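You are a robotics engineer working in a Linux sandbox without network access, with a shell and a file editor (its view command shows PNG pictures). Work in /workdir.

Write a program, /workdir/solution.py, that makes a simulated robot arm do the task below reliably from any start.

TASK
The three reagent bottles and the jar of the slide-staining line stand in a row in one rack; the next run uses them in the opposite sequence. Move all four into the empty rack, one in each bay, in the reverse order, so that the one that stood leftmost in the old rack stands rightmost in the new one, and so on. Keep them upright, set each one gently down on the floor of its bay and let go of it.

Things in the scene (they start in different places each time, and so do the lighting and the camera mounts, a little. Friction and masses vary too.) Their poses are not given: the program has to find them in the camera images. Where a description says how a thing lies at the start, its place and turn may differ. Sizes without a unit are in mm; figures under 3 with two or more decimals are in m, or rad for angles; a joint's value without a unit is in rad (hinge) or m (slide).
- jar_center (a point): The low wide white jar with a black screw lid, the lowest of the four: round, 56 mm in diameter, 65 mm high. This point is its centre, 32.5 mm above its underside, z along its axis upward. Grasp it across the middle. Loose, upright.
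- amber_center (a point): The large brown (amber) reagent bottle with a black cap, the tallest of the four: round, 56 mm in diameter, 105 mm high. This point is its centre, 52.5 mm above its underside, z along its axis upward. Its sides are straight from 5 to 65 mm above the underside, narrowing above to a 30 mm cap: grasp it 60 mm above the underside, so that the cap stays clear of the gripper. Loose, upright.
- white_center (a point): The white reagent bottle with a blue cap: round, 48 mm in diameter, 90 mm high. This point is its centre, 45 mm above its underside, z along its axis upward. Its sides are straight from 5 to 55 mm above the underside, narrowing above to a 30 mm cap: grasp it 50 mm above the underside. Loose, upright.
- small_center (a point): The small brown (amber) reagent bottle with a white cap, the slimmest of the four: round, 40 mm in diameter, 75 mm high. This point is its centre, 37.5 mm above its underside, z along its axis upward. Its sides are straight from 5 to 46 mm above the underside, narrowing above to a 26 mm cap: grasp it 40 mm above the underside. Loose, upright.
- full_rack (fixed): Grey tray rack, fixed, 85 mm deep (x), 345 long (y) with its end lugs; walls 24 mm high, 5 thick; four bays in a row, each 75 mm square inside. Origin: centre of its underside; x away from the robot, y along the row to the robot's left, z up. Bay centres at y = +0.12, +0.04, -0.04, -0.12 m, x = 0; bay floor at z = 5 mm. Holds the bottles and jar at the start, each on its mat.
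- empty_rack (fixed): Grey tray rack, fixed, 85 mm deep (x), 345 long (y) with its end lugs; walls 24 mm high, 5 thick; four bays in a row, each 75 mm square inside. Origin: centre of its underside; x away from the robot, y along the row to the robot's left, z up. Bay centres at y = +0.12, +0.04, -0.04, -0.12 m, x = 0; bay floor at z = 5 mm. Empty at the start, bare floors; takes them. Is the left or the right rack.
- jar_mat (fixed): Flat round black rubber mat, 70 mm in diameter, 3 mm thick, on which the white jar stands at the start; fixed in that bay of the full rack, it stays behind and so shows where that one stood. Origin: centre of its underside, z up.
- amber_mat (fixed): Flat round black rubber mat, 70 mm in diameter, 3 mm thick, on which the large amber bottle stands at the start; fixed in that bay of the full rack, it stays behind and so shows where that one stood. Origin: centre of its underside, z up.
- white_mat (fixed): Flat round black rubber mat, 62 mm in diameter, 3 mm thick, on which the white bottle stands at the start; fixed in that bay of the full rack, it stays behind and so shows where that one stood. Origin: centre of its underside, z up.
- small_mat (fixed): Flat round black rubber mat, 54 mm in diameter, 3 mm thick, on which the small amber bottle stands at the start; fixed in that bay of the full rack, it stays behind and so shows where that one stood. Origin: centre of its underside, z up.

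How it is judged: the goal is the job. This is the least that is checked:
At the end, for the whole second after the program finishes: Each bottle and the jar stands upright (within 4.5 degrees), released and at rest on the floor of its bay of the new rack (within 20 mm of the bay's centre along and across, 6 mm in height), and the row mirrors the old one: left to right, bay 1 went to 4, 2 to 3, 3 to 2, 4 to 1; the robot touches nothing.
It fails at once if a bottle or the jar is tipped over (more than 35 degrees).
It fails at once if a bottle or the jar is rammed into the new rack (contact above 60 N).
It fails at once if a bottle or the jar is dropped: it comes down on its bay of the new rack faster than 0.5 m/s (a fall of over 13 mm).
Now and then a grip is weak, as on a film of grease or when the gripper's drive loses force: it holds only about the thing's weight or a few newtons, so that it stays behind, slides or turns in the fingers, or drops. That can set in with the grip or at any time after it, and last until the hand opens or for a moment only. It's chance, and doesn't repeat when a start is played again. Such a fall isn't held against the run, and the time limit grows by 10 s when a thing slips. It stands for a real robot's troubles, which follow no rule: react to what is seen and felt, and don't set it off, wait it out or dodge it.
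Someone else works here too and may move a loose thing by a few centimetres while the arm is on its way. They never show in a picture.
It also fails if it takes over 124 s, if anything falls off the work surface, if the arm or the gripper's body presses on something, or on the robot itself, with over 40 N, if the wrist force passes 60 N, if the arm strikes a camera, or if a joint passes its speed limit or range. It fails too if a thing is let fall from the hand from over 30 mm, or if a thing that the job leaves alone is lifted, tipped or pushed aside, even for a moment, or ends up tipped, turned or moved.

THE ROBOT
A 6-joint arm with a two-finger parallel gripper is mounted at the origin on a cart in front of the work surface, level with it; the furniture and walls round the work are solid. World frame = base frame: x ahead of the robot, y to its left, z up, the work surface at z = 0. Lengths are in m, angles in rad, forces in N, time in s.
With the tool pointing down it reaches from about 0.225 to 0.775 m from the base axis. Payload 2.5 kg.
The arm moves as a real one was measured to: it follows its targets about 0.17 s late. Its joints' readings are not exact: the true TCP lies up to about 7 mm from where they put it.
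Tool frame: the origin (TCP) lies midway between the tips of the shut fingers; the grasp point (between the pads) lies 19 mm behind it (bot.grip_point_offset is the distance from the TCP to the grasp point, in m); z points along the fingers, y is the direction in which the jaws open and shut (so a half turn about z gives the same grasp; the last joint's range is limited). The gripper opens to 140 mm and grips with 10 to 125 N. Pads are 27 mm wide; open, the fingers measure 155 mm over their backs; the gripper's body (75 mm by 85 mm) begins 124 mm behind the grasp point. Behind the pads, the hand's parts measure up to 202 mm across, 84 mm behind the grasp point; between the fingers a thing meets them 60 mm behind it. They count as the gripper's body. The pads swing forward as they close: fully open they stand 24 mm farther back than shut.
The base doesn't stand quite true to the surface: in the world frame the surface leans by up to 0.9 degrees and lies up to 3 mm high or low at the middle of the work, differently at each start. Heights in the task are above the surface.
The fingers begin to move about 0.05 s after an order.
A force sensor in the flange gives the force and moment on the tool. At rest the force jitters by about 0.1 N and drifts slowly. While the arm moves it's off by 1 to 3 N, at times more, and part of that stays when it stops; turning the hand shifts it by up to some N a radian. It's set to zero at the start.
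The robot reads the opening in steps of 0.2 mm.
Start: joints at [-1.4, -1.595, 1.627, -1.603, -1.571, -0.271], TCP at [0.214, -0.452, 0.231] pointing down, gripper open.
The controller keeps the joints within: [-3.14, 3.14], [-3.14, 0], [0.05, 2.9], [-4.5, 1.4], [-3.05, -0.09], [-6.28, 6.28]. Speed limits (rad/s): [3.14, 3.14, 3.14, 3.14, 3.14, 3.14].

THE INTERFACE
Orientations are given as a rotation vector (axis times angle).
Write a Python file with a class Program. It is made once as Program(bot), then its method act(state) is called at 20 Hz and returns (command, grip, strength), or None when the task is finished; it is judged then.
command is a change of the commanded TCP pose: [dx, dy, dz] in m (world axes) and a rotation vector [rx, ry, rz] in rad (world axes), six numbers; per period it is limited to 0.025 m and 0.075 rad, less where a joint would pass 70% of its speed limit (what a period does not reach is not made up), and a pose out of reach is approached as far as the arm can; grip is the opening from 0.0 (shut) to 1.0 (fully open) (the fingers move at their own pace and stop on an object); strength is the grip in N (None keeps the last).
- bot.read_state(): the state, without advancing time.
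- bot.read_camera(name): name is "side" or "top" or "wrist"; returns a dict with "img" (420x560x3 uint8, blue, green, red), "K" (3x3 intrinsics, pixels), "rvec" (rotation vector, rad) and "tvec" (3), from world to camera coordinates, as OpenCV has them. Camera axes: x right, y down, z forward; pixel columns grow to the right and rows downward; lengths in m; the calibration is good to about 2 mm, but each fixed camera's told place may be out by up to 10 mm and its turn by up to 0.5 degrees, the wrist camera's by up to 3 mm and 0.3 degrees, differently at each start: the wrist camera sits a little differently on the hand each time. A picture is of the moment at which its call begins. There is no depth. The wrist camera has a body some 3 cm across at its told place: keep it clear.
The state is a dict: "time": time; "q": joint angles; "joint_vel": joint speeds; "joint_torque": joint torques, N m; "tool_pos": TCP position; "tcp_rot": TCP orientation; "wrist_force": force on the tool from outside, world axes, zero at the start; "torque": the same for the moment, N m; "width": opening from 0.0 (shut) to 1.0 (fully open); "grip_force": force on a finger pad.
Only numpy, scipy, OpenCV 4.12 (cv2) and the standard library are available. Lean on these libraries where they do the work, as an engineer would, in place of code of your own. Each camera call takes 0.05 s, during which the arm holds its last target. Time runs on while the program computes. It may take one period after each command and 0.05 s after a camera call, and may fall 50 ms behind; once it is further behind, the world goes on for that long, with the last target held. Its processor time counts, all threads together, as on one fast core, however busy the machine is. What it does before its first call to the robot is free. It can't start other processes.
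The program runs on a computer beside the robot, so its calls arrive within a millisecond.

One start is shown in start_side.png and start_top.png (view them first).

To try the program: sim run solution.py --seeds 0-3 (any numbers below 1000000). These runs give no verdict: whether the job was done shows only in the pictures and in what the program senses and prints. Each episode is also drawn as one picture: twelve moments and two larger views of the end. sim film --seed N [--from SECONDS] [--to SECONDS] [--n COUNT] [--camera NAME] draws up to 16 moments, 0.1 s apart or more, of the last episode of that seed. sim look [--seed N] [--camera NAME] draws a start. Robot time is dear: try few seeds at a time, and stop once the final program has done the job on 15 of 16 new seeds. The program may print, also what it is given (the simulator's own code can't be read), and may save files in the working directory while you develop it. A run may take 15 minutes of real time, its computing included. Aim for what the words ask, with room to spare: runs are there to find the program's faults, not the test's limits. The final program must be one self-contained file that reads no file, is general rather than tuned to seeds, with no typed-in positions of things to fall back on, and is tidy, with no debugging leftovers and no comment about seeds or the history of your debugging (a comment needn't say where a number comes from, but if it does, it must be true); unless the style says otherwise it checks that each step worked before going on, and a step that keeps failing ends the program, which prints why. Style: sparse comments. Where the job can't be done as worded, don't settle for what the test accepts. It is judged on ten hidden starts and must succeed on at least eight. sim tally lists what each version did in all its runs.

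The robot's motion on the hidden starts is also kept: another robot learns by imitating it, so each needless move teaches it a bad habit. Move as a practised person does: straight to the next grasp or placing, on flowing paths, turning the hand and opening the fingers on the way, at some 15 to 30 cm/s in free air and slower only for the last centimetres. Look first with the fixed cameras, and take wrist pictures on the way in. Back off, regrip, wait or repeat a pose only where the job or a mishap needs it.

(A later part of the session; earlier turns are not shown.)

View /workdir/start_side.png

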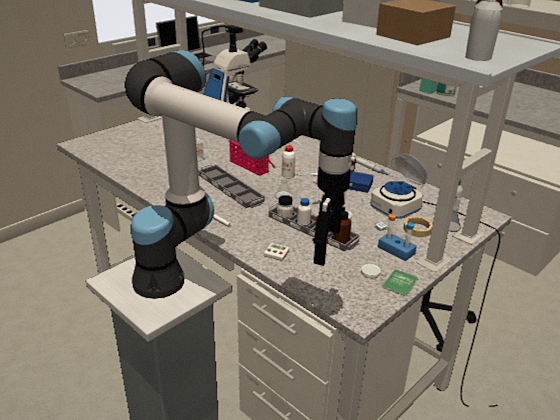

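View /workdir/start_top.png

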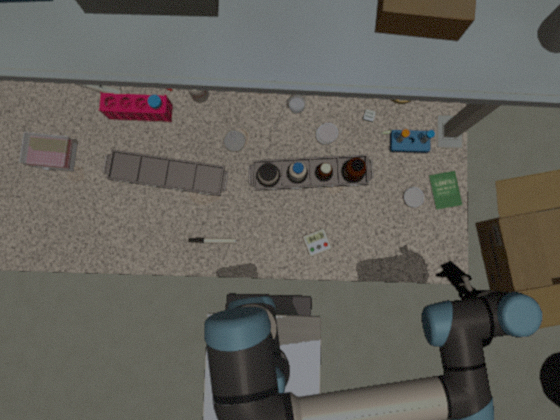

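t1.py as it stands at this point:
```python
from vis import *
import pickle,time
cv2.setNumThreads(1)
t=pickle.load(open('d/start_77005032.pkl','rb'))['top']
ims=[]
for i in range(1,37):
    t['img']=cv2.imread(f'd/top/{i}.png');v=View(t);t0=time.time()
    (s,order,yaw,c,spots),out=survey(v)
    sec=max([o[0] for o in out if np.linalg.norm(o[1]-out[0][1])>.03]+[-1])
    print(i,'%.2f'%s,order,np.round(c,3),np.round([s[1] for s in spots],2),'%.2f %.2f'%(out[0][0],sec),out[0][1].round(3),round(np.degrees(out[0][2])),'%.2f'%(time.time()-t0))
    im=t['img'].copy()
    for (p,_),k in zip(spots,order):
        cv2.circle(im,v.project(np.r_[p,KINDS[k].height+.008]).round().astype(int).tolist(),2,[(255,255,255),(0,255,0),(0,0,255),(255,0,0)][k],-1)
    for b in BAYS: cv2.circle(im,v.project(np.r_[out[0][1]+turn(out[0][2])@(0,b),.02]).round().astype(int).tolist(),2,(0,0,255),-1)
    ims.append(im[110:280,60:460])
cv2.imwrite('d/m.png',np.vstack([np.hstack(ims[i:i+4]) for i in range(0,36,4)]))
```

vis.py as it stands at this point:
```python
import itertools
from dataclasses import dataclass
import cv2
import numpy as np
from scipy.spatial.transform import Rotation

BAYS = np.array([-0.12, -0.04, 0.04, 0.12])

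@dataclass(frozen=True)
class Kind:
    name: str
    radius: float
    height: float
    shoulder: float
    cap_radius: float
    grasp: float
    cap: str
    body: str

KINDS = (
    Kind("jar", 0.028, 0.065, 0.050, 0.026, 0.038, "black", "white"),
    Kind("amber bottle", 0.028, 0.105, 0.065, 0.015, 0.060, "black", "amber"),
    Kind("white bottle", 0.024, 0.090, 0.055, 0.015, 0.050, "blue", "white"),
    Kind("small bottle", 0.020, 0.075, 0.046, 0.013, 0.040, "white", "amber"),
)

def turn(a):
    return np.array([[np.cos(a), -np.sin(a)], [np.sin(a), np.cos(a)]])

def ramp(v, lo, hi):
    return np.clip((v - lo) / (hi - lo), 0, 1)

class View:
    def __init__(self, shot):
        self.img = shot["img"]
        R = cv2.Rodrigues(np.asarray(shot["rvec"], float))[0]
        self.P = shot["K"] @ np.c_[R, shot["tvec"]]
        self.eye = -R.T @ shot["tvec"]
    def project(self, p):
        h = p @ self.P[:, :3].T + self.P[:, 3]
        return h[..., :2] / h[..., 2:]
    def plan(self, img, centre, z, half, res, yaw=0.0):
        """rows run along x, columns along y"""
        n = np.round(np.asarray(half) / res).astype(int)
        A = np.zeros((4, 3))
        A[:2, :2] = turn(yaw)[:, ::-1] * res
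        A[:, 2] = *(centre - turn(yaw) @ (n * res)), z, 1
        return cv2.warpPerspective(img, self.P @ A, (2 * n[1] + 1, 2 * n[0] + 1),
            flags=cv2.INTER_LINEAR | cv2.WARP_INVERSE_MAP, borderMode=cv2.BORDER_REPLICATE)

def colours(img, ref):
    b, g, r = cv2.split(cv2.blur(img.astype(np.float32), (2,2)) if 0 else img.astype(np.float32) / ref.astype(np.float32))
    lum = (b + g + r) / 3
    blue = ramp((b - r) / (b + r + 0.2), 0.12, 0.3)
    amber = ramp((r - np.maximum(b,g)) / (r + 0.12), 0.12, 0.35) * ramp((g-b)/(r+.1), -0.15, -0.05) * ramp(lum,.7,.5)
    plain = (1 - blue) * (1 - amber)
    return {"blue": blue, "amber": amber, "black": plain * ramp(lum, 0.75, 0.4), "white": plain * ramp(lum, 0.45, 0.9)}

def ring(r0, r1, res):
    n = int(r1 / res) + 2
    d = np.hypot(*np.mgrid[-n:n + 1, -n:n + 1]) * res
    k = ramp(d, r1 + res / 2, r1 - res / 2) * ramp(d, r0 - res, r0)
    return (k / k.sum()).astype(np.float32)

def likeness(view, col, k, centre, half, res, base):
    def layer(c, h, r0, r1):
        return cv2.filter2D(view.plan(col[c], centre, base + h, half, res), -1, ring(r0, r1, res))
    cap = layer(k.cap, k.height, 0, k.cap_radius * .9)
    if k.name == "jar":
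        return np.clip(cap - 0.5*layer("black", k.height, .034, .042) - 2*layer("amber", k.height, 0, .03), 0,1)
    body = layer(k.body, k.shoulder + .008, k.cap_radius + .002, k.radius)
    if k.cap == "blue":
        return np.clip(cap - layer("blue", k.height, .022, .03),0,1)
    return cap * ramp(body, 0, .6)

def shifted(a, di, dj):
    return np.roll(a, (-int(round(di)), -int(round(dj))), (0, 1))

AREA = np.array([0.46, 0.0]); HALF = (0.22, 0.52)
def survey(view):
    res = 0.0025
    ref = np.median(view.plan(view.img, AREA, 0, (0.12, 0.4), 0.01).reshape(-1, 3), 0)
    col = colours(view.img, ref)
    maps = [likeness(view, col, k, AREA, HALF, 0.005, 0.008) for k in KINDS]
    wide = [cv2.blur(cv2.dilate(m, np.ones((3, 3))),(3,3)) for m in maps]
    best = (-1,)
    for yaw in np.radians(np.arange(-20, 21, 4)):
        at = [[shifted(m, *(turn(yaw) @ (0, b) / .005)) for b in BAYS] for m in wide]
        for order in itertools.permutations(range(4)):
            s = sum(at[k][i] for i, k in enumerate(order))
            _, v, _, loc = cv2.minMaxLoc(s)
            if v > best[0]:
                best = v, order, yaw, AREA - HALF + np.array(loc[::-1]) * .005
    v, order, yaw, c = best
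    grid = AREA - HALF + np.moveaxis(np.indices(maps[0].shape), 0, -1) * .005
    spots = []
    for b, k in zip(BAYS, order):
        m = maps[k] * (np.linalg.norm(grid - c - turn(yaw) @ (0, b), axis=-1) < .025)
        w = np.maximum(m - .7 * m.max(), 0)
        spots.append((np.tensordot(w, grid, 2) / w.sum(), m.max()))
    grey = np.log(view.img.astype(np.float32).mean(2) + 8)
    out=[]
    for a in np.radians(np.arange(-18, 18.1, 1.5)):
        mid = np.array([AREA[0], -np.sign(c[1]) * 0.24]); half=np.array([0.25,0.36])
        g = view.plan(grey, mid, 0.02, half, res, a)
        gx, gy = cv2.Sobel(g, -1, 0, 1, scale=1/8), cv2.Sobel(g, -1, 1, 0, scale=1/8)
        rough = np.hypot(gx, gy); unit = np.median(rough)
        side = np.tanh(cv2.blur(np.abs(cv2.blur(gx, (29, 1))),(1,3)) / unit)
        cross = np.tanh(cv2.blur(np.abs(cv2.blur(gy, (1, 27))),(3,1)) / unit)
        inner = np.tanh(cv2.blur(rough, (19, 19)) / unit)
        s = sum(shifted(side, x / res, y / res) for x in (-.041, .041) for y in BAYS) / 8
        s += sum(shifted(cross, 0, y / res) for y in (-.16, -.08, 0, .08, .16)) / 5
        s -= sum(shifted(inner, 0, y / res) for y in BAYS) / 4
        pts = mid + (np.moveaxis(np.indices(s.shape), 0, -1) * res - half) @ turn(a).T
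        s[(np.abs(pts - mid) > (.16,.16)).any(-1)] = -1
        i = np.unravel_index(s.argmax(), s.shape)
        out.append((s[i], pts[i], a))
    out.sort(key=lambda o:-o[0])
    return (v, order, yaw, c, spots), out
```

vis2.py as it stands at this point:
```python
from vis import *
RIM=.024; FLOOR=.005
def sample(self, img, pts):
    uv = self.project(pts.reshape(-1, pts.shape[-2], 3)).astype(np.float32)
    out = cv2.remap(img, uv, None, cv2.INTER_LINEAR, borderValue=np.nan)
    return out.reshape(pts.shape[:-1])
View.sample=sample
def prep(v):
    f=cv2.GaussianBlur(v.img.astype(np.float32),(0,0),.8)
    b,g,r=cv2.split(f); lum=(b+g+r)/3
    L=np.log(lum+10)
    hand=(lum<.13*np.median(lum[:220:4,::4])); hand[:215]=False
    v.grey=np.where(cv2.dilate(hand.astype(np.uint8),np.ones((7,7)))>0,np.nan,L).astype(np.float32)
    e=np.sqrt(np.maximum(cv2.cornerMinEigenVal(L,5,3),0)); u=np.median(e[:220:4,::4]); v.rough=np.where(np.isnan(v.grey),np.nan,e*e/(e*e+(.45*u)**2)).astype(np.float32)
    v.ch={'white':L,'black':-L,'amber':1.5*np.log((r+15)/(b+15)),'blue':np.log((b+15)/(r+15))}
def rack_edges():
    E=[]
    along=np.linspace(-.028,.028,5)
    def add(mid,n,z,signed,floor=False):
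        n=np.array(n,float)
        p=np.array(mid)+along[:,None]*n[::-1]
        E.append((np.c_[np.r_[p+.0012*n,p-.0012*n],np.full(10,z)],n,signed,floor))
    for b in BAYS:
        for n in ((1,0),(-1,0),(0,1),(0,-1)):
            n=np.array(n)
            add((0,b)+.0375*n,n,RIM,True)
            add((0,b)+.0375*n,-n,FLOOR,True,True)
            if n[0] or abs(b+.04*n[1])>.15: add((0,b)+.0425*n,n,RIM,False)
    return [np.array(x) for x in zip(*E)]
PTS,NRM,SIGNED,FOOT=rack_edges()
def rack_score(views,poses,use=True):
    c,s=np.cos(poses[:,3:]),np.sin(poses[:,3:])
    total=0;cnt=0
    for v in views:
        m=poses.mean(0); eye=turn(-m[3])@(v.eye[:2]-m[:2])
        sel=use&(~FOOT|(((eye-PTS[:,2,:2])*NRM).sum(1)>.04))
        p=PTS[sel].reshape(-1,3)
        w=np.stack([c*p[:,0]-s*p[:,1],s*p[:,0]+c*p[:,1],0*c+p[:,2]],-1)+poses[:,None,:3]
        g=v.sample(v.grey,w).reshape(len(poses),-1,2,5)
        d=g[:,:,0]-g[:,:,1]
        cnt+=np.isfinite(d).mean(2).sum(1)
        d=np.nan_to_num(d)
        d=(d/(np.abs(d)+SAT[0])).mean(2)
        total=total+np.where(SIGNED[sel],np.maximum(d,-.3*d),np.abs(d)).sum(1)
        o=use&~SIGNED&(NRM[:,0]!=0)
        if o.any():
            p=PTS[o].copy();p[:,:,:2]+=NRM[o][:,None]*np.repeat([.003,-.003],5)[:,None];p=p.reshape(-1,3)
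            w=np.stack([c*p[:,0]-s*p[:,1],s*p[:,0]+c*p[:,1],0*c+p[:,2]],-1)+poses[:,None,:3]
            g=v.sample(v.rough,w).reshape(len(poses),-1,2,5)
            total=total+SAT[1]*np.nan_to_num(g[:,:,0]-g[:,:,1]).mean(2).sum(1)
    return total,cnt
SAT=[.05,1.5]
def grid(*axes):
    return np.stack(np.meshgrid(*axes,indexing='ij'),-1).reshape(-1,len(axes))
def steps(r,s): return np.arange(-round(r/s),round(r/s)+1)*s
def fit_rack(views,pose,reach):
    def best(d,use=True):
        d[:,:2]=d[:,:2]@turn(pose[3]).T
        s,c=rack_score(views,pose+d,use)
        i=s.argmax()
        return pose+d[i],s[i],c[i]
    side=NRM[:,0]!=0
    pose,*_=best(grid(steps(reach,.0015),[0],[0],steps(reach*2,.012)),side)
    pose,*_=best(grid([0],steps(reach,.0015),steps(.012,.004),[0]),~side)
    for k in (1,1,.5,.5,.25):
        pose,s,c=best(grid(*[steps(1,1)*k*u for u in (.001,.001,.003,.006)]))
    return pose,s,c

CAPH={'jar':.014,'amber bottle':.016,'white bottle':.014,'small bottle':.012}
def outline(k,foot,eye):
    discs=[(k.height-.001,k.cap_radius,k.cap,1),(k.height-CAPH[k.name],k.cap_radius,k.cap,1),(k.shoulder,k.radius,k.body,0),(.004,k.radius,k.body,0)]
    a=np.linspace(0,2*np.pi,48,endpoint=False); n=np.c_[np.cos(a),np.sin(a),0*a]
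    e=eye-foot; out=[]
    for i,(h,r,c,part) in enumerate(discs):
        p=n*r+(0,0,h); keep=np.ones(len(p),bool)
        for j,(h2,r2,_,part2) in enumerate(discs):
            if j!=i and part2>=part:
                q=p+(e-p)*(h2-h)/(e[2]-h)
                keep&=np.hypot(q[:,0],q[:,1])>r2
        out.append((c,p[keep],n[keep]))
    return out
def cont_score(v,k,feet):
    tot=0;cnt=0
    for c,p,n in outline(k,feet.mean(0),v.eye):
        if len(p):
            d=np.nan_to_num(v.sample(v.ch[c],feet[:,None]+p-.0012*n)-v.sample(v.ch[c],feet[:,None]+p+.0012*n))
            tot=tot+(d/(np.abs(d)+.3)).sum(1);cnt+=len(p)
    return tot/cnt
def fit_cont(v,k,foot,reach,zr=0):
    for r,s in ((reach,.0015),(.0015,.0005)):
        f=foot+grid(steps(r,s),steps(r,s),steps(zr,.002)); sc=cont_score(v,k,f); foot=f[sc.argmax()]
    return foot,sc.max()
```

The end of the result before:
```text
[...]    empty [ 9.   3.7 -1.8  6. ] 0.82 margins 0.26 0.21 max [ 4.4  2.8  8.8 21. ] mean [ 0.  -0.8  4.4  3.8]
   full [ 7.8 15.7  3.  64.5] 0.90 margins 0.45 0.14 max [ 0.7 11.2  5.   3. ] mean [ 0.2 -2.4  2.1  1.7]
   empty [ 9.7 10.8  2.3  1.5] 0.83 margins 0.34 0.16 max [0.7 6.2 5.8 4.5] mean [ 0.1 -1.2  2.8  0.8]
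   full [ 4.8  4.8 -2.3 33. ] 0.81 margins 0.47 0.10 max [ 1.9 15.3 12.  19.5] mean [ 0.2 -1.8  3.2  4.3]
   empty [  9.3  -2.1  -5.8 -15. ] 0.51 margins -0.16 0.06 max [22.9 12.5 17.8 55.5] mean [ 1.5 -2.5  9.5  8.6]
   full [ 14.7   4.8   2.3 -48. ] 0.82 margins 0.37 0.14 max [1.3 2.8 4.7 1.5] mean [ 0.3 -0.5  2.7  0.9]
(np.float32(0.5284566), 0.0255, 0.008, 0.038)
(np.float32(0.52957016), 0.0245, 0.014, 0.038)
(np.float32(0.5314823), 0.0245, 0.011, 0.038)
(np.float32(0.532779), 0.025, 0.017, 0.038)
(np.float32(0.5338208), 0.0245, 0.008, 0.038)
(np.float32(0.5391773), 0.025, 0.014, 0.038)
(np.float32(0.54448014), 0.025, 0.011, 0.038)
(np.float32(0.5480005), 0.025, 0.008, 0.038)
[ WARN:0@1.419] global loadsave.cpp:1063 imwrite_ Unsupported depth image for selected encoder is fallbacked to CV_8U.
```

```bash
cd /workdir; python3 - <<'E'
s=open('vis.py').read()
s=s.replace("""        inner = np.tanh(cv2.blur(rough, (19, 19)) / unit)
""","""        grain = view.plan(speck, mid, 0.02, half, res, a); grain=grain**2/(grain**2+(.5*np.median(grain))**2)
        strip = cv2.blur(grain, (129, 5))
        inner = np.tanh(cv2.blur(rough, (19, 19)) / unit)
""")
s=s.replace("""        pts = mid""","""        s += 1.5*sum(shifted(strip,x*.052/res,0)-shifted(strip,x*.031/res,0) for x in (-1,1))/2
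        pts = mid""")
s=s.replace("    out=[]","    out=[]; speck=np.sqrt(np.maximum(cv2.cornerMinEigenVal(grey,3,3),0))")
s=s.replace('0.028, 0.065, 0.050, 0.026, 0.038','0.028, 0.065, 0.040, 0.025, 0.040')
s=s.replace("(r + 0.12), 0.12, 0.35)","(r + 0.12), 0.06, 0.22)")
open('vis.py','w').write(s)
E
python3 t1.py; sed -i 's/,p0,.03)/,p0,.045)/g; s/^for sat in .*/for sat in ((.05,1.5),(.03,2)):/; /^res=/,$d' t4.py; python3 t4.py; python3 t1.py >/dev/null
```

View /workdir/d/m.png

```text
1 3.31 (2, 3, 0, 1) [ 0.43 -0.16] [0.92 0.83 0.75 0.9 ] 1.86 0.97 [0.438 0.249] -3 0.18
2 3.07 (1, 3, 0, 2) [0.395 0.28 ] [0.86 0.67 0.72 0.93] 1.84 0.52 [ 0.404 -0.224] -9 0.17
3 3.32 (2, 1, 3, 0) [ 0.405 -0.25 ] [0.94 0.88 0.86 0.76] 1.99 0.92 [0.412 0.162] -9 0.16
4 3.31 (0, 1, 2, 3) [0.545 0.205] [0.77 0.85 0.94 0.79] 1.93 0.78 [ 0.363 -0.21 ] -6 0.16
5 3.22 (0, 1, 3, 2) [ 0.405 -0.185] [0.78 0.84 0.71 0.92] 1.86 0.32 [0.55  0.195] -12 0.16
6 3.16 (2, 3, 1, 0) [0.5  0.25] [0.89 0.54 0.92 0.81] 1.87 0.83 [ 0.396 -0.206] -6 0.16
7 3.31 (2, 0, 3, 1) [ 0.385 -0.195] [0.94 0.75 0.81 0.84] 1.78 0.54 [0.572 0.197] 7 0.16
8 3.40 (3, 2, 1, 0) [0.465 0.225] [0.76 0.93 0.89 0.82] 1.99 0.87 [ 0.491 -0.16 ] -4 0.16
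9 3.27 (1, 3, 2, 0) [ 0.525 -0.11 ] [0.9  0.71 0.93 0.83] 1.84 1.28 [0.517 0.265] 7 0.16
10 3.33 (2, 0, 1, 3) [0.545 0.31 ] [0.91 0.81 0.94 0.71] 1.94 0.55 [ 0.403 -0.219] 9 0.16
11 3.12 (1, 2, 0, 3) [0.505 0.105] [0.81 0.91 0.69 0.75] 1.66 0.54 [ 0.31  -0.294] -10 0.15
12 3.19 (3, 2, 1, 0) [ 0.42  -0.175] [0.75 0.93 0.86 0.84] 1.87 0.72 [0.426 0.201] -12 0.15
13 3.21 (3, 2, 1, 0) [ 0.465 -0.27 ] [0.65 0.93 0.95 0.69] 1.90 0.35 [0.396 0.19 ] -12 0.15
14 3.41 (3, 1, 2, 0) [ 0.43  -0.195] [0.76 0.9  0.94 0.86] 1.78 0.81 [0.45  0.182] 4 0.14
15 3.22 (1, 3, 0, 2) [0.46  0.235] [0.97 0.57 0.79 0.92] 2.05 1.23 [ 0.44  -0.238] -4 0.14
16 3.25 (0, 1, 3, 2) [ 0.415 -0.22 ] [0.79 0.86 0.74 0.93] 1.81 0.96 [0.413 0.169] 9 0.14
17 3.13 (3, 2, 1, 0) [0.45  0.235] [0.57 0.92 0.94 0.77] 1.82 0.82 [ 0.419 -0.191] 2 0.14
18 3.20 (2, 3, 0, 1) [ 0.445 -0.265] [0.95 0.75 0.79 0.85] 1.91 0.63 [0.413 0.121] 2 0.14
19 3.18 (2, 0, 1, 3) [ 0.49 -0.12] [0.91 0.8  0.89 0.7 ] 1.78 0.49 [0.505 0.341] 2 0.14
20 3.02 (3, 1, 0, 2) [ 0.54 -0.13] [0.7  0.83 0.64 0.93] 0.95 0.62 [0.384 0.152] 12 0.14
21 3.15 (3, 1, 2, 0) [0.505 0.28 ] [0.57 0.94 0.93 0.81] 1.80 0.87 [ 0.424 -0.227] -12 0.15
22 3.14 (2, 0, 1, 3) [ 0.44 -0.15] [0.91 0.77 0.8  0.75] 1.91 0.65 [0.35  0.309] 6 0.14
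23 2.97 (1, 0, 2, 3) [0.485 0.315] [0.79 0.63 0.92 0.79] 1.28 0.99 [ 0.35  -0.261] -9 0.14
24 3.25 (0, 1, 3, 2) [ 0.54 -0.14] [0.74 0.84 0.74 0.95] 1.87 1.20 [0.542 0.232] -10 0.14
25 2.99 (3, 0, 1, 2) [0.48 0.14] [0.56 0.74 0.91 0.89] 1.36 1.07 [ 0.391 -0.25 ] 4 0.14
26 3.19 (2, 3, 0, 1) [0.38 0.32] [0.94 0.67 0.76 0.88] 1.83 0.96 [ 0.395 -0.204] -9 0.14
27 3.10 (3, 2, 0, 1) [ 0.515 -0.23 ] [0.76 0.93 0.74 0.77] 1.85 0.56 [0.365 0.25 ] -9 0.14
28 3.20 (0, 1, 3, 2) [0.54  0.315] [0.75 0.84 0.76 0.97] 1.93 0.44 [ 0.385 -0.109] 10 0.14
29 3.26 (2, 1, 0, 3) [0.425 0.265] [0.93 0.84 0.74 0.86] 1.91 0.74 [ 0.418 -0.19 ] -3 0.14
30 3.31 (3, 0, 2, 1) [0.44  0.305] [0.67 0.76 0.94 0.97] 1.77 0.97 [ 0.534 -0.127] -10 0.14
31 3.17 (0, 1, 2, 3) [ 0.41  -0.245] [0.71 0.83 0.94 0.68] 1.88 1.29 [0.567 0.263] -9 0.14
32 3.26 (2, 0, 3, 1) [ 0.45  -0.175] [0.95 0.75 0.76 0.83] 1.87 1.01 [0.423 0.231] 3 0.14
33 3.05 (1, 0, 3, 2) [ 0.425 -0.235] [0.81 0.6  0.78 0.93] 1.68 0.45 [0.42  0.215] 0 0.14
34 2.89 (3, 2, 0, 1) [0.385 0.26 ] [0.4  0.91 0.75 0.93] 1.91 0.76 [ 0.367 -0.257] 9 0.14
35 3.29 (3, 1, 0, 2) [ 0.42 -0.19] [0.65 0.97 0.81 0.92] 1.83 0.52 [0.532 0.198] 9 0.14
36 3.08 (3, 1, 2, 0) [0.44  0.175] [0.51 0.91 0.94 0.79] 1.84 1.11 [ 0.451 -0.231] 7 0.15
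(0.05, 1.5)
   empty [ 9.2 10.1  0.8 13.5] 0.82 margins 0.39 0.29 max [0.6 2.  2.3 3. ] mean [-0.2  0.3 -0.   2.8]
   full [7.  7.2 7.2 9. ] 0.68 margins 0.32 0.11 max [ 3.9 16.5 18.5 45. ] mean [-0.6  0.2 -1.2  5.7]
   empty [ 9.   3.7 -1.8  7.5] 0.76 margins 0.25 0.20 max [ 4.4  2.8  8.8 19.5] mean [-0.  -0.8  3.9  2.2]
   full [ 7.9 15.7  3.  64.5] 0.81 margins 0.39 0.13 max [ 0.7 11.6  4.7  4.5] mean [ 0.1 -2.4  2.   1.9]
   empty [10.  10.8  2.3  1.5] 0.72 margins 0.28 0.15 max [0.8 3.7 4.  4.5] mean [ 0.1 -0.9  2.5 -0.8]
   full [ 5.6  5.   2.3 33. ] 0.68 margins 0.30 0.08 max [ 2.1 15.8  7.8  9. ] mean [ 0.2 -1.8  0.8  6.3]
   empty [ 39.3  -0.1   3.3 -16.5] 0.84 margins 0.38 0.18 max [ 2.3  1.5  3.5 15. ] mean [-0.3  0.   0.3  6.4]
   full [ 14.7   4.8   2.3 -48. ] 0.72 margins 0.29 0.13 max [1.3 1.7 4.7 4.5] mean [ 0.1 -0.1  1.5  1.5]
(0.03, 2)
   empty [ 9.2 10.1  0.8 13.5] 0.96 margins 0.47 0.33 max [0.6 2.  2.3 3. ] mean [-0.2  0.3 -0.2  2.8]
   full [7.  7.3 7.2 9. ] 0.79 margins 0.39 0.12 max [ 1.9 16.5 16.2 13.5] mean [-0.3  0.2 -0.3  3.9]
   empty [ 9.   3.7 -1.8  7.5] 0.83 margins 0.27 0.21 max [ 4.2  2.7  8.8 18. ] mean [-0.1 -0.5  3.4  1.8]
   full [ 7.9 15.7  3.  64.5] 0.89 margins 0.41 0.14 max [ 1.  11.6  4.2  4.5] mean [ 0.1 -2.3  1.6  1.9]
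   empty [10.  10.8  2.3  1.5] 0.82 margins 0.31 0.17 max [0.5 3.7 4.  4.5] mean [ 0.  -0.9  2.5 -0.3]
   full [ 5.6  4.7  3.  33. ] 0.78 margins 0.35 0.09 max [ 3.3 15.3  8.5 10.5] mean [ 0.  -2.8  2.   6. ]
   empty [ 39.3   0.1   2.5 -16.5] 0.96 margins 0.44 0.20 max [ 2.2  1.8  3.5 15. ] mean [-0.2 -0.3  1.3  6.8]
   full [ 14.7   4.8   2.3 -48. ] 0.80 margins 0.33 0.14 max [1.3 2.3 4.8 7.5] mean [ 0.1 -0.4  2.4  2.4]
[ WARN:0@1.640] global loadsave.cpp:1063 imwrite_ Unsupported depth image for selected encoder is fallbacked to CV_8U.
```

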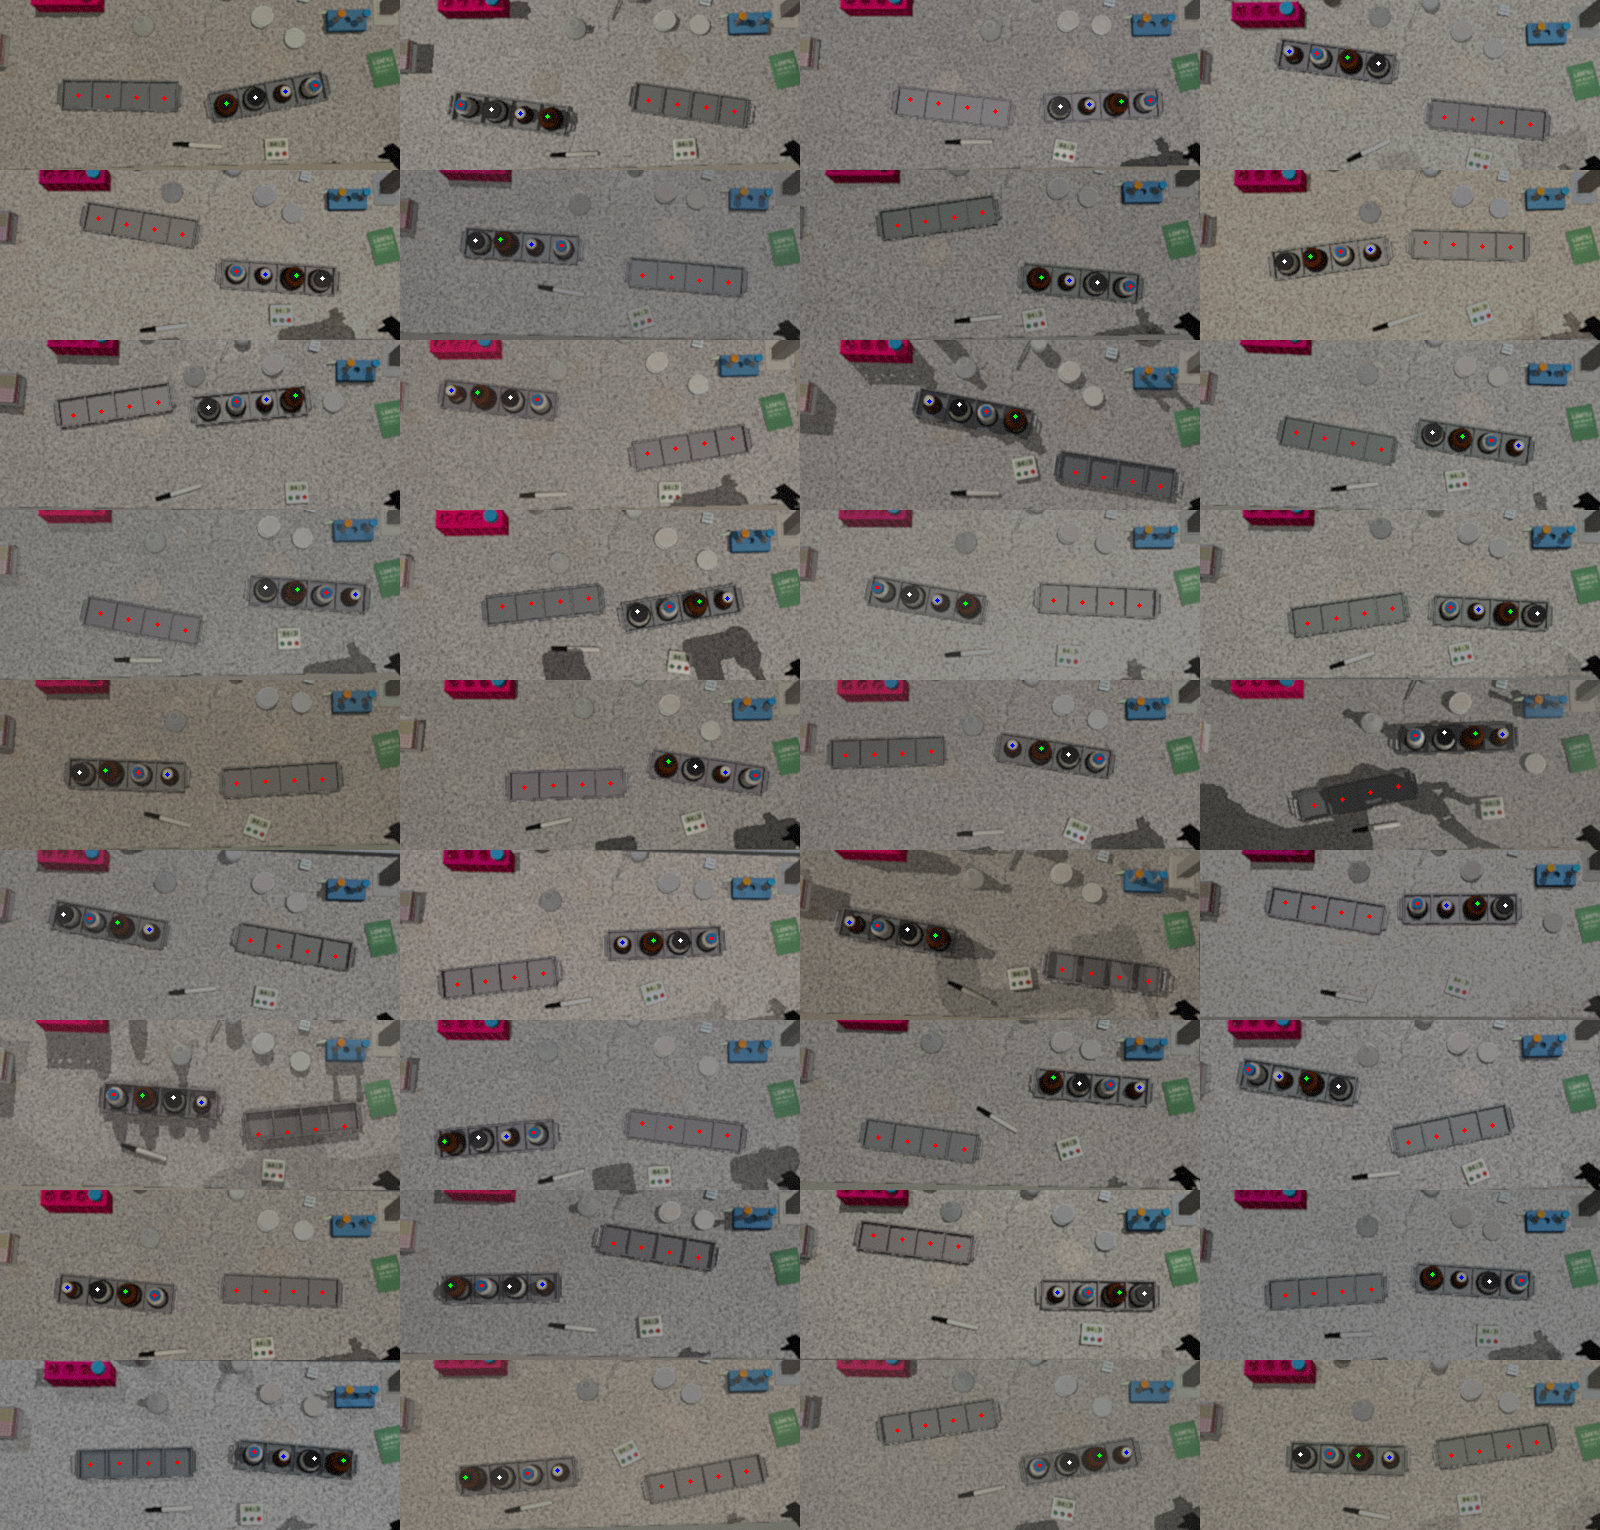

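```bash
cd /workdir; cat > solution.py <<'E'
"""Moves three reagent bottles and a jar into the empty rack, in reverse order.

The top camera gives the order and the rough places, wrist pictures taken on the way in
refine them, and the force sensor finds the floor of each bay.
"""
import itertools
from collections import deque
from dataclasses import dataclass

import cv2
import numpy as np
from scipy.spatial.transform import Rotation

cv2.setNumThreads(1)

BAYS = np.array([-0.12, -0.04, 0.04, 0.12])  # right to left
RIM, FLOOR, MAT = 0.024, 0.005, 0.008
BENCH, BENCH_HALF = np.array([0.46, 0.0]), np.array([0.22, 0.52])  # region searched

DT, STROKE, STRENGTH = 0.05, 0.14, 30.0
SPEED, CREEP, ACCEL = 0.26, 0.02, 0.7
# Least height of the hand's lowest point, or its load's, by distance from the goal.
FUNNEL = (0.003, 0.006, 0.018, 0.035, 0.06), (0.0, 0.04, 0.09, 0.12, 0.13)
CRUISE = FUNNEL[1][-1]


@dataclass(frozen=True)
class Kind:
    name: str
    radius: float
    shoulder: float
    height: float
    cap_radius: float
    cap_depth: float
    grasp: float
    cap: str
    body: str


KINDS = (
    Kind("jar", 0.028, 0.040, 0.065, 0.025, 0.011, 0.039, "black", "white"),
    Kind("amber bottle", 0.028, 0.063, 0.105, 0.0155, 0.013, 0.058, "black", "amber"),
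    Kind("white bottle", 0.024, 0.053, 0.090, 0.015, 0.012, 0.048, "blue", "white"),
    Kind("small bottle", 0.020, 0.044, 0.075, 0.0135, 0.008, 0.039, "white", "amber"),
)


class Failure(Exception):
    pass


def turn(angle):
    c, s = np.cos(angle), np.sin(angle)
    return np.array([[c, -s], [s, c]])


def ramp(v, lo, hi):
    return np.clip((v - lo) / (hi - lo), 0, 1)


def squash(v, half):
    return v / (np.abs(v) + half)


def span(reach, step):
    n = round(reach / step)
    return np.arange(-n, n + 1) * step


def grid(*axes):
    return np.stack(np.meshgrid(*axes, indexing="ij"), -1).reshape(-1, len(axes))


def shifted(img, offset):
    return np.roll(img, -np.round(offset).astype(int), (0, 1))


def limited(v, most):
    return v * min(1.0, most / (np.linalg.norm(v) + 1e-12))


class View:
    def __init__(self, shot):
        self.img = shot["img"]
        rot = cv2.Rodrigues(np.asarray(shot["rvec"], float))[0]
        self.P = shot["K"] @ np.c_[rot, shot["tvec"]]
        self.eye = -rot.T @ shot["tvec"]

    def project(self, points):
        h = points @ self.P[:, :3].T + self.P[:, 3]
        return h[..., :2] / h[..., 2:]

    def sample(self, img, points):
        uv = self.project(points).astype(np.float32)
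        return cv2.remap(img, uv, None, cv2.INTER_LINEAR, borderValue=np.nan)

    def plan(self, img, centre, z, half, res, yaw=0.0):
        """The picture laid onto a level plane, rows along x and columns along y."""
        n = np.round(np.asarray(half) / res).astype(int)
        to_world = np.zeros((4, 3))
        to_world[:2, :2] = turn(yaw)[:, ::-1] * res
        to_world[:, 2] = *(centre - turn(yaw) @ (n * res)), z, 1
        return cv2.warpPerspective(img, self.P @ to_world, (2 * n[1] + 1, 2 * n[0] + 1),
                                   flags=cv2.INTER_LINEAR | cv2.WARP_INVERSE_MAP,
                                   borderMode=cv2.BORDER_REPLICATE)


class TopView(View):
    RES = 0.005

    def __init__(self, shot):
        super().__init__(shot)
        bench = np.median(self.plan(self.img, BENCH, 0, (0.12, 0.4), 0.01), (0, 1))
        b, g, r = cv2.split((self.img / bench).astype(np.float32))
        lum = (b + g + r) / 3
        blue = ramp((b - r) / (b + r + 0.2), 0.12, 0.3)
        amber = (ramp((r - np.maximum(b, g)) / (r + 0.12), 0.06, 0.22)
                 * ramp((g - b) / (r + 0.1), -0.15, -0.05) * ramp(lum, 0.7, 0.5))
        plain = (1 - blue) * (1 - amber)
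        self.colour = {"blue": blue, "amber": amber, "black": plain * ramp(lum, 0.75, 0.4),
                       "white": plain * ramp(lum, 0.45, 0.9)}

    def share(self, colour, height, inner, outer):
        """For each place on the bench, how much of a ring above it has the colour."""
        res, n = self.RES, int(outer / self.RES) + 2
        d = np.hypot(*np.mgrid[-n:n + 1, -n:n + 1]) * res
        ring = ramp(d, outer + res / 2, outer - res / 2) * ramp(d, inner - res, inner)
        plan = self.plan(self.colour[colour], BENCH, MAT + height, BENCH_HALF, res)
        return cv2.filter2D(plan, -1, ring / ring.sum())

    def likeness(self, k):
        cap = self.share(k.cap, k.height, 0, 0.9 * k.cap_radius)
        if k.body == "amber":
            body = self.share(k.body, k.shoulder + 0.01, k.cap_radius + 0.002, k.radius)
            return cap * ramp(body, 0, 0.6)
        beyond = self.share(k.cap, k.height, k.cap_radius + 0.008, k.cap_radius + 0.016)
        return np.clip(cap - 0.5 * beyond - 2 * self.share("amber", k.height, 0, 0.02), 0, 1)

    def find_row(self):
        """Score, pose (x, y, z, yaw) of the full rack, and its kinds from right to left."""
        maps = [cv2.blur(cv2.dilate(self.likeness(k), np.ones((3, 3))), (3, 3)) for k in KINDS]
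        best = -1, None, None
        for yaw in np.radians(span(20, 2.5)):
            at = [[shifted(m, turn(yaw) @ (0, y) / self.RES) for y in BAYS] for m in maps]
            for order in itertools.permutations(range(4)):
                _, score, _, cell = cv2.minMaxLoc(sum(at[k][i] for i, k in enumerate(order)))
                if score / 4 > best[0]:
                    xy = BENCH - BENCH_HALF + np.array(cell[::-1]) * self.RES
                    best = score / 4, np.r_[xy, 0, yaw], [KINDS[k] for k in order]
        return best

    def find_empty_rack(self, side):
        """Score and pose of the best row of four smooth, walled squares on that side."""
        res, half, mid = 0.0025, np.array([0.25, 0.36]), BENCH + (0, side * 0.24)
        grey = np.log(self.img.astype(np.float32).mean(2) + 8)
        best = -1, None
        for yaw in np.radians(span(18, 1.5)):
            plan = self.plan(grey, mid, RIM, half, res, yaw)
            gx, gy = cv2.Sobel(plan, -1, 0, 1), cv2.Sobel(plan, -1, 1, 0)
            rough = np.hypot(gx, gy)
            unit = np.median(rough[::3, ::3])
            along = np.tanh(cv2.blur(np.abs(cv2.blur(gx, (29, 1))), (1, 3)) / unit)
            across = np.tanh(cv2.blur(np.abs(cv2.blur(gy, (1, 27))), (3, 1)) / unit)
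            inside = np.tanh(cv2.blur(rough, (19, 19)) / unit)
            score = sum(sign * np.mean([shifted(img, o / res) for o in offsets], 0)
                        for sign, img, offsets in ((1, along, grid((-0.041, 0.041), BAYS)),
                                                   (1, across, grid([0], span(0.16, 0.08))),
                                                   (-1, inside, grid([0], BAYS))))
            offset = (np.moveaxis(np.indices(score.shape), 0, -1) * res - half) @ turn(yaw).T
            score[(np.abs(offset) > 0.18).any(-1)] = -1
            cell = np.unravel_index(score.argmax(), score.shape)
            if score[cell] > best[0]:
                best = score[cell], np.r_[mid + offset[cell], 0, yaw]
        return best


class WristView(View):
    def __init__(self, shot):
        super().__init__(shot)
        b, g, r = cv2.split(cv2.GaussianBlur(self.img.astype(np.float32), (0, 0), 0.8))
        lum = (b + g + r) / 3
        light, red = np.log(lum + 10), np.log((r + 15) / (b + 15))
        self.colour = {"white": light, "black": -light, "amber": 1.5 * red, "blue": -red}
        clear = len(lum) // 2  # the black fingers stay below this row
        hand = lum < 0.13 * np.median(lum[:clear:4, ::4])
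        hand[:clear] = False
        hand = cv2.dilate(hand.astype(np.uint8), np.ones((7, 7))) > 0
        grain = np.maximum(cv2.cornerMinEigenVal(light, 5, 3), 0)
        grain = squash(grain, 0.2 * np.median(grain[:clear:4, ::4]) + 1e-12)
        self.grey, self.grain = (np.where(hand, np.float32(np.nan), m) for m in (light, grain))

    def contour_score(self, k, feet):
        """How well the outline of an upright container shows, for each foot point."""
        discs = [(k.height - 0.001, k.cap_radius, True), (k.height - k.cap_depth, k.cap_radius, True),
                 (k.shoulder, k.radius, False), (0.004, k.radius, False)]
        a = np.linspace(0, 2 * np.pi, 48, endpoint=False)
        out = np.c_[np.cos(a), np.sin(a), 0 * a]
        eye = self.eye - feet.mean(0)
        steps = []
        for z, r, is_cap in discs:
            p = out * r + (0, 0, z)
            seen = np.ones(len(p), bool)
            for z2, r2, is_cap2 in discs:
                if z2 != z and is_cap2 >= is_cap:
                    q = p + (eye - p) * (z2 - z) / (eye[2] - z)
                    seen &= np.hypot(q[:, 0], q[:, 1]) > r2
            if seen.any():
                img, p = self.colour[k.cap if is_cap else k.body], feet[:, None] + p[seen]
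                d = 0.0012 * out[seen]
                steps.append(self.sample(img, p - d) - self.sample(img, p + d))
        return squash(np.nan_to_num(np.hstack(steps)), 0.3).mean(1)

    def find(self, k, foot, reach):
        for r, step in ((reach, 0.002), (0.002, 0.0005)):
            feet = foot + grid(span(r, step), span(r, step), [0])
            score = self.contour_score(k, feet)
            foot = feet[score.argmax()]
        return score.max(), foot


def rack_edges():
    """Short straight edges of a rack: middle, direction to the lighter side, and sort."""
    for y in BAYS:
        for out in np.array([(1, 0, 0), (-1, 0, 0), (0, 1, 0), (0, -1, 0)]):
            yield (0, y, RIM) + 0.0375 * out, out, "inner"
            yield (0, y, FLOOR) + 0.0375 * out, -out, "foot"
            if out[0] or abs(y + 0.04 * out[1]) > 0.15:
                yield (0, y, RIM) + 0.0425 * out, out, "outer"


class Rack:
    MID, NORMAL, SORT = map(np.array, zip(*rack_edges()))
    LONG = NORMAL[:, 0] != 0
    POINTS = MID[:, None] + span(0.028, 0.014)[:, None] * NORMAL[:, None, [1, 0, 2]]

    def __init__(self, pose):
        self.pose = self.guess = pose
        self.views = deque(maxlen=3)
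        self.known = False

    def bay(self, i, height):
        return self.pose[:3] + np.r_[turn(self.pose[3]) @ (0, BAYS[i]), height]

    def contrast(self, view, img, poses, edges, gap):
        p, n = self.POINTS[edges], gap * self.NORMAL[edges, None]
        x, y, z = np.stack([p + n, p - n]).reshape(-1, 3).T
        c, s = np.cos(poses[:, 3:]), np.sin(poses[:, 3:])
        world = np.stack([c * x - s * y, s * x + c * y, 0 * c + z], -1) + poses[:, None, :3]
        sides = view.sample(img, world).reshape(len(poses), 2, *p.shape[:2])
        return sides[:, 0] - sides[:, 1]

    def score(self, poses, edges):
        """Evidence for each pose, and the number of edges in sight."""
        total, count, mean = 0, 0, poses.mean(0)
        for view in self.views:
            eye = turn(-mean[3]) @ (view.eye - mean[:3])[:2]
            facing = ((eye - self.MID[:, :2]) * self.NORMAL[:, :2]).sum(1) > 0.04
            use = edges & ((self.SORT != "foot") | facing)
            step = self.contrast(view, view.grey, poses, use, 0.0012)
            count += np.isfinite(step).mean(2).sum(1)
            step = squash(np.nan_to_num(step), 0.03).mean(2)
            total += np.maximum(step, -step * np.where(self.SORT[use] == "outer", 1, 0.3)).sum(1)
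            # The bench is speckled and the rack smooth, which tells a wall from its shadow.
            sides = edges & self.LONG & (self.SORT == "outer")
            if sides.any():
                grain = self.contrast(view, view.grain, poses, sides, 0.004)
                total += 2 * np.nan_to_num(grain).mean(2).sum(1)
        return total - 0.2 * (poses[:, 2] / 0.006) ** 2, count

    def refine(self, view, reach):
        self.views.append(view)
        pose = self.pose if self.known else self.guess
        scans = [(grid(span(reach[0], 0.002), [0], [0], span(reach[2], 0.015)), self.LONG),
                 (grid([0], span(reach[1], 0.0015), span(0.008, 0.004), [0]), ~self.LONG)]
        scans += [(grid(*[(-1, 0, 1)] * 4) * (0.001, 0.001, 0.003, 0.006) * size, True)
                  for size in (1, 1, 0.5, 0.25)]
        for moves, edges in scans:
            moves[:, :2] = moves[:, :2] @ turn(pose[3]).T
            score, count = self.score(pose + moves, edges)
            best = score.argmax()
            pose = pose + moves[best]
        self.quality = score[best] / max(count[best], 12), count[best]
        if self.quality[0] > 0.55:
            self.pose = pose
            self.known = self.known or count[best] > 45
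        return self.quality[0] > 0.55


class Arm:
    """Steers the commanded pose, pointing down, with limited speed and acceleration."""

    def __init__(self, state):
        x_axis = Rotation.from_rotvec(state["tcp_rot"]).apply((1, 0, 0))
        self.pos = np.array(state["tool_pos"], float)
        self.yaw = np.arctan2(x_axis[0], -x_axis[1])  # 0: jaws along x, camera on the right
        self.vel, self.yaw_rate = np.zeros(3), 0.0
        self.opening, self.strength = STROKE, STRENGTH
        self.clock = None

    @staticmethod
    def towards(gap, most, accel=ACCEL, end=0.0):
        """The velocity from which it can still brake to the speed `end` within the gap."""
        d, ease = np.linalg.norm(gap), accel * DT
        return gap / (d + 1e-12) * min(most, np.sqrt(2 * accel * d + (ease + end) ** 2) - ease)

    def command(self, vel, yaw, until):
        dt = DT if self.clock is None else np.clip(until - self.clock, DT / 2, 1.5 * DT)
        self.clock = until
        self.vel[:2] += limited(vel[:2] - self.vel[:2], 1.3 * ACCEL * dt)
        self.vel[2] += np.clip(vel[2] - self.vel[2], -1.5 * ACCEL * dt, 1.5 * ACCEL * dt)
        self.yaw_rate += np.clip(self.towards(yaw - self.yaw, 0.8, 2.0) - self.yaw_rate, -3 * dt, 3 * dt)
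        move, spin = limited(self.vel * dt, 0.024), self.yaw_rate * dt
        self.pos += move
        self.yaw += spin
        return np.r_[move, 0, 0, spin], self.opening / STROKE, self.strength

    def halt(self, z):
        """Takes back the part of the command that the lagging arm has not reached."""
        move = np.array([0, 0, np.clip(z - self.pos[2], -0.024, 0.024)])
        self.pos += move
        self.vel[:] = 0
        self.clock = None
        return np.r_[move, 0, 0, 0], self.opening / STROKE, self.strength


@dataclass
class Thing:
    kind: Kind
    start: int
    foot: np.ndarray


class Program:
    def __init__(self, bot):
        self.bot = bot
        self.state = bot.read_state()
        self.arm = Arm(self.state)
        self.steps = self.job()
        self.forces = deque(maxlen=8)

    def act(self, state):
        self.state = state
        self.forces.append(state["wrist_force"][2])
        try:
            return next(self.steps, None)
        except Failure as why:
            print("Stopped:", why)
            return None

    @property
    def tcp(self):
        return np.asarray(self.state["tool_pos"])

    @property
    def width(self):
        return self.state["width"] * STROKE

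    def push(self):
        """Recent rise of the upward force on the hand."""
        return self.forces[-1] - np.median(list(self.forces)[:4])

    def drive(self, vel, yaw=None, lead=0.0):
        until = self.bot.read_state()["time"] + DT + lead
        return self.arm.command(np.asarray(vel, float), self.arm.yaw if yaw is None else yaw, until)

    def course(self, goal, hang, end=0.0):
        """Velocity for going up, over and down to the goal, `hang` being carried below the TCP."""
        arm = self.arm
        gap = goal[:2] - arm.pos[:2]
        d = np.linalg.norm(gap)
        base = hang + max(self.old.pose[2], self.new.pose[2])
        least = np.interp(d, *FUNNEL)
        glide = min(arm.pos[2], base + CRUISE + 0.3 * (d - 0.06)) if d > 0.06 else goal[2]
        z = max(goal[2], glide, base + least if least else goal[2])
        clear = arm.pos[2] - base > min(least - 0.02, 0.065) or least == 0
        vel = np.r_[arm.towards(gap * clear, SPEED),
                    arm.towards(z - arm.pos[2], SPEED, end=end if z == goal[2] else 0.0)]
        return limited(vel, 1.1 * SPEED)

    def wrist(self):
        view = WristView(self.bot.read_camera("wrist"))
        view.tcp, view.turn = self.tcp, Rotation.from_rotvec(self.state["tcp_rot"])
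        return view

    def job(self):
        things = self.survey()
        # Working from the right keeps the wrist camera's side of both racks free.
        for thing in things:
            yield from self.pick(thing)
            yield from self.place(thing)
        goal = np.r_[self.arm.pos[:2], CRUISE]
        while abs(self.tcp[2] - goal[2]) > 0.003:
            yield self.drive(self.course(goal, 0))

    def survey(self):
        for _ in range(3):
            top = TopView(self.bot.read_camera("top"))
            row_score, old, order = top.find_row()
            rack_score, new = top.find_empty_rack(-np.sign(old[1]))
            if row_score > 0.5 and rack_score > 0.6:
                self.old, self.new = Rack(old), Rack(new)
                return [Thing(kind, i, self.old.bay(i, MAT)) for i, kind in enumerate(order)]
        raise Failure("the top camera does not show the filled rack and the empty one")

    def pick(self, thing):
        arm, k = self.arm, thing.kind
        arm.opening = 2 * k.radius + 0.036
        lift = k.grasp - self.bot.grip_point_offset
        if self.old.known:
            thing.foot = self.old.bay(thing.start, MAT)
        looks = [0.2, 0.13, 0.075]
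        while True:
            goal = thing.foot + (0, 0, lift)
            vel = self.course(goal, 0)
            far = np.linalg.norm((goal - self.tcp)[:2])
            left = far + self.tcp[2] - goal[2]
            if looks and far < 0.07 and left < looks[0]:
                looks.pop(0)
                yield self.drive(vel, self.old.pose[3], DT / 2)
                view = self.wrist()
                score, foot = view.find(k, thing.foot, 0.036)
                self.note("find", k.name, score, foot - thing.foot)
                if score > 0.3:
                    if not self.old.known:
                        self.old.guess = self.old.pose + np.r_[(foot - self.old.bay(thing.start, 0))[:2], 0, 0]
                    self.old.refine(view, (0.012, 0.009, 0.03 if self.old.known else 0.06))
                    self.note("old", self.old.pose, self.old.quality)
                    foot[2] = self.old.pose[2] + MAT
                    thing.foot = view.find(k, foot, 0.004)[1]
                continue
            if left < 0.006:
                break
            yield self.drive(vel, self.old.pose[3])
        arm.opening = 0.0
        self.note("close")
        for _ in range(40):
            yield self.drive(self.course(goal, 0))
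            if self.state["grip_force"] > 0.6 * arm.strength:
                break
        self.note("closed", self.width)
        self.wrist()

    def place(self, thing):
        arm, k, bay = self.arm, thing.kind, 3 - thing.start
        hang = arm.pos[2] - thing.foot[2]
        looks = [0.15, 0.085, 0.03]
        while True:
            goal = self.new.bay(bay, FLOOR + hang + 0.008)
            vel = self.course(goal, hang, CREEP)
            far = np.linalg.norm((goal - self.tcp)[:2])
            if looks and far < looks[0] and (self.tcp[2] - hang > 0.09 or far < 0.03):
                looks.pop(0)
                yield self.drive(vel, self.new.pose[3], DT / 2)
                self.new.refine(self.wrist(), (0.006, 0.006, 0.015) if self.new.known else (0.05, 0.035, 0.06))
                self.note("new", self.new.pose, self.new.quality)
                continue
            if far < 0.02 and arm.pos[2] < goal[2] + 0.001:
                break
            if self.width < 2 * k.radius - 0.004:
                self.note("lost")
                self.wrist()
                raise Failure("lost")
            yield self.drive(vel, self.new.pose[3] if self.tcp[2] - hang > 0.04 else None)
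        self.note("creep")
        while self.push() < 3.5 and self.tcp[2] > goal[2] - 0.02:
            yield self.drive(np.r_[arm.towards((goal - arm.pos)[:2], CREEP), -CREEP])
        self.note("touch", self.tcp[2] - goal[2] + 0.008, self.push())
        arm.opening = 2 * k.radius + 0.036
        yield arm.halt(self.tcp[2])
        while self.width < 2 * k.radius + 0.012:
            yield self.drive((0, 0, 0))
        view = self.wrist()
        score, foot = view.find(k, self.new.bay(bay, FLOOR), 0.02)
        self.note("placed", score, foot - self.new.bay(bay, FLOOR))

    def note(self, *a):
        pass
E
cat > hook.py <<'E'

import pickle
np.set_printoptions(precision=1, suppress=True, linewidth=200)
class Spy:
    def __init__(s, bot): s.b=bot; s.shots=[]; s.grip_point_offset=bot.grip_point_offset
    def read_state(s): return s.b.read_state()
    def read_camera(s,n):
        st=s.b.read_state(); d=s.b.read_camera(n); s.shots.append((n,d,st)); return d
Base=Program
class Program(Base):
    def __init__(s,bot):
        s.log=[];s.notes=[];super().__init__(Spy(bot))
    def note(s,*a):
        t='%.2f #%d '%(s.state['time'],len(s.bot.shots)-1)+' '.join(str(x*1000) if isinstance(x,np.ndarray) else '%.4f'%x if isinstance(x,(float,np.floating)) else str(np.round(np.array(x)*(100,1))) if isinstance(x,tuple) else str(x) for x in a)
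        s.notes.append(t)
    def act(s,st):
        try: r=super().act(st)
        except Exception:
            import traceback; traceback.print_exc(); print(traceback.format_exc()); r=None
        s.log.append((st,s.arm.pos.copy(),s.arm.opening))
        if r is None:
            key=int(s.bot.shots[0][1]['img'].sum()); print('key',key)
            pickle.dump((s.bot.shots,s.log,s.notes),open(f'/workdir/d/run_{key}.pkl','wb'))
            open(f'/workdir/d/run_{key}.txt','w').write('\n'.join(s.notes)+'\n')
        return r
E
cat > go.sh <<'E'
cat solution.py hook.py > dev.py; sim run dev.py --seeds $1 | tee d/last.out
E
bash go.sh 1; cat d/run_*.txt
```

```text
seed 1: ran (26.13 s, 0.08 s of it while the program computed)
  peaks (forces smoothed over 0.04 s; joint_speed as a share of its limit): {'wrist_N': 25.07, 'joint_speed': 0.37}
  printed:
    key 77005032
seed 1 drawn, picture: /workdir/pics/film_8_1.png
1 run
1.38 #1 find white bottle 0.5551 [  9.5 -13.5   0. ]
1.38 #1 old [ 444.1 -177.1    5.   179. ] [98. 14.]
1.53 #2 find white bottle 0.6272 [ 0.  -0.5  0. ]
1.53 #2 old [ 443.1 -176.     3.   188. ] [96. 27.]
1.73 #3 find white bottle 0.6564 [-0.5  0.5  0. ]
1.73 #3 old [ 443.5 -175.9    4.5  186.5] [93. 44.]
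2.03 #3 close
2.28 #3 closed 0.0441
4.93 #5 new [457.2 243.1   6.5 -34.4] [78. 27.]
5.18 #6 new [457.3 244.6   4.8 -32.9] [80. 54.]
5.43 #7 new [457.  243.4   4.  -31.4] [84. 78.]
5.88 #7 creep
6.38 #7 touch 0.0008 16.2086
6.53 #8 placed 0.4702 [1.5 0.5 0. ]
9.03 #9 find small bottle 0.6498 [  9.5 -16.    0. ]
9.03 #9 old [ 445.3 -175.9    5.2  183.5] [89. 55.]
9.23 #10 find small bottle 0.5944 [0. 0. 0.]
9.23 #10 old [ 445.3 -175.9    6.   183.5] [95. 66.]
9.43 #11 find small bottle 0.6294 [ 0.  -0.5  0. ]
9.43 #11 old [ 445.5 -175.6    6.8  185. ] [102.  71.]
9.78 #11 close
10.03 #11 closed 0.0381
12.08 #13 new [457.  243.4   4.8 -29.9] [85. 71.]
12.33 #14 new [457.2 242.6   6.  -29.9] [87. 70.]
12.58 #15 new [457.  242.7   5.2 -28.4] [87. 73.]
12.98 #15 creep
13.48 #15 touch 0.0019 12.4165
13.63 #16 placed 0.6292 [1.5 0.5 0. ]
15.63 #17 find jar 0.5422 [2.  0.5 0. ]
15.63 #17 old [ 445.6 -175.     6.   180.5] [99. 70.]
15.78 #18 find jar 0.6073 [-0.5 -0.5  0. ]
15.78 #18 old [ 445.9 -175.     6.   182. ] [98. 72.]
15.98 #19 find jar 0.5839 [ 0.  -0.5  0. ]
15.98 #19 old [ 445.8 -174.7    6.8  182. ] [100.  74.]
16.28 #19 close
16.53 #19 closed 0.0535
17.98 #21 new [457.  242.2   6.  -29.9] [85. 61.]
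18.23 #22 new [456.9 240.9   5.5 -29.9] [82. 49.]
18.43 #23 new [456.7 241.2   5.2 -28.4] [81. 42.]
18.88 #23 creep
19.38 #23 touch 0.0017 21.1486
19.53 #24 placed 0.4569 [1.5 1.  0. ]
20.93 #25 find amber bottle 0.5198 [-2.   1.5  0. ]
20.93 #25 old [ 446.1 -174.7    7.5  180.5] [97. 68.]
21.03 #26 find amber bottle 0.5610 [ 0.  -0.5  0. ]
21.03 #26 old [ 446.2 -174.2    8.2  179. ] [95. 61.]
21.18 #27 find amber bottle 0.5967 [ 0.  -0.5  0. ]
21.18 #27 old [ 446.5 -174.1    7.5  180.5] [94. 60.]
21.53 #27 close
21.78 #27 closed 0.0539
22.58 #29 new [456.7 241.9   4.5 -29.9] [87. 38.]
22.83 #30 new [456.5 241.9   3.8 -28.4] [83. 31.]
23.08 #31 new [455.6 248.7   2.8 -28.4] [73. 21.]
23.58 #31 creep
23.88 #31 touch 0.0049 21.1027
24.03 #32 placed 0.6280 [1.5 1.  0. ]
```

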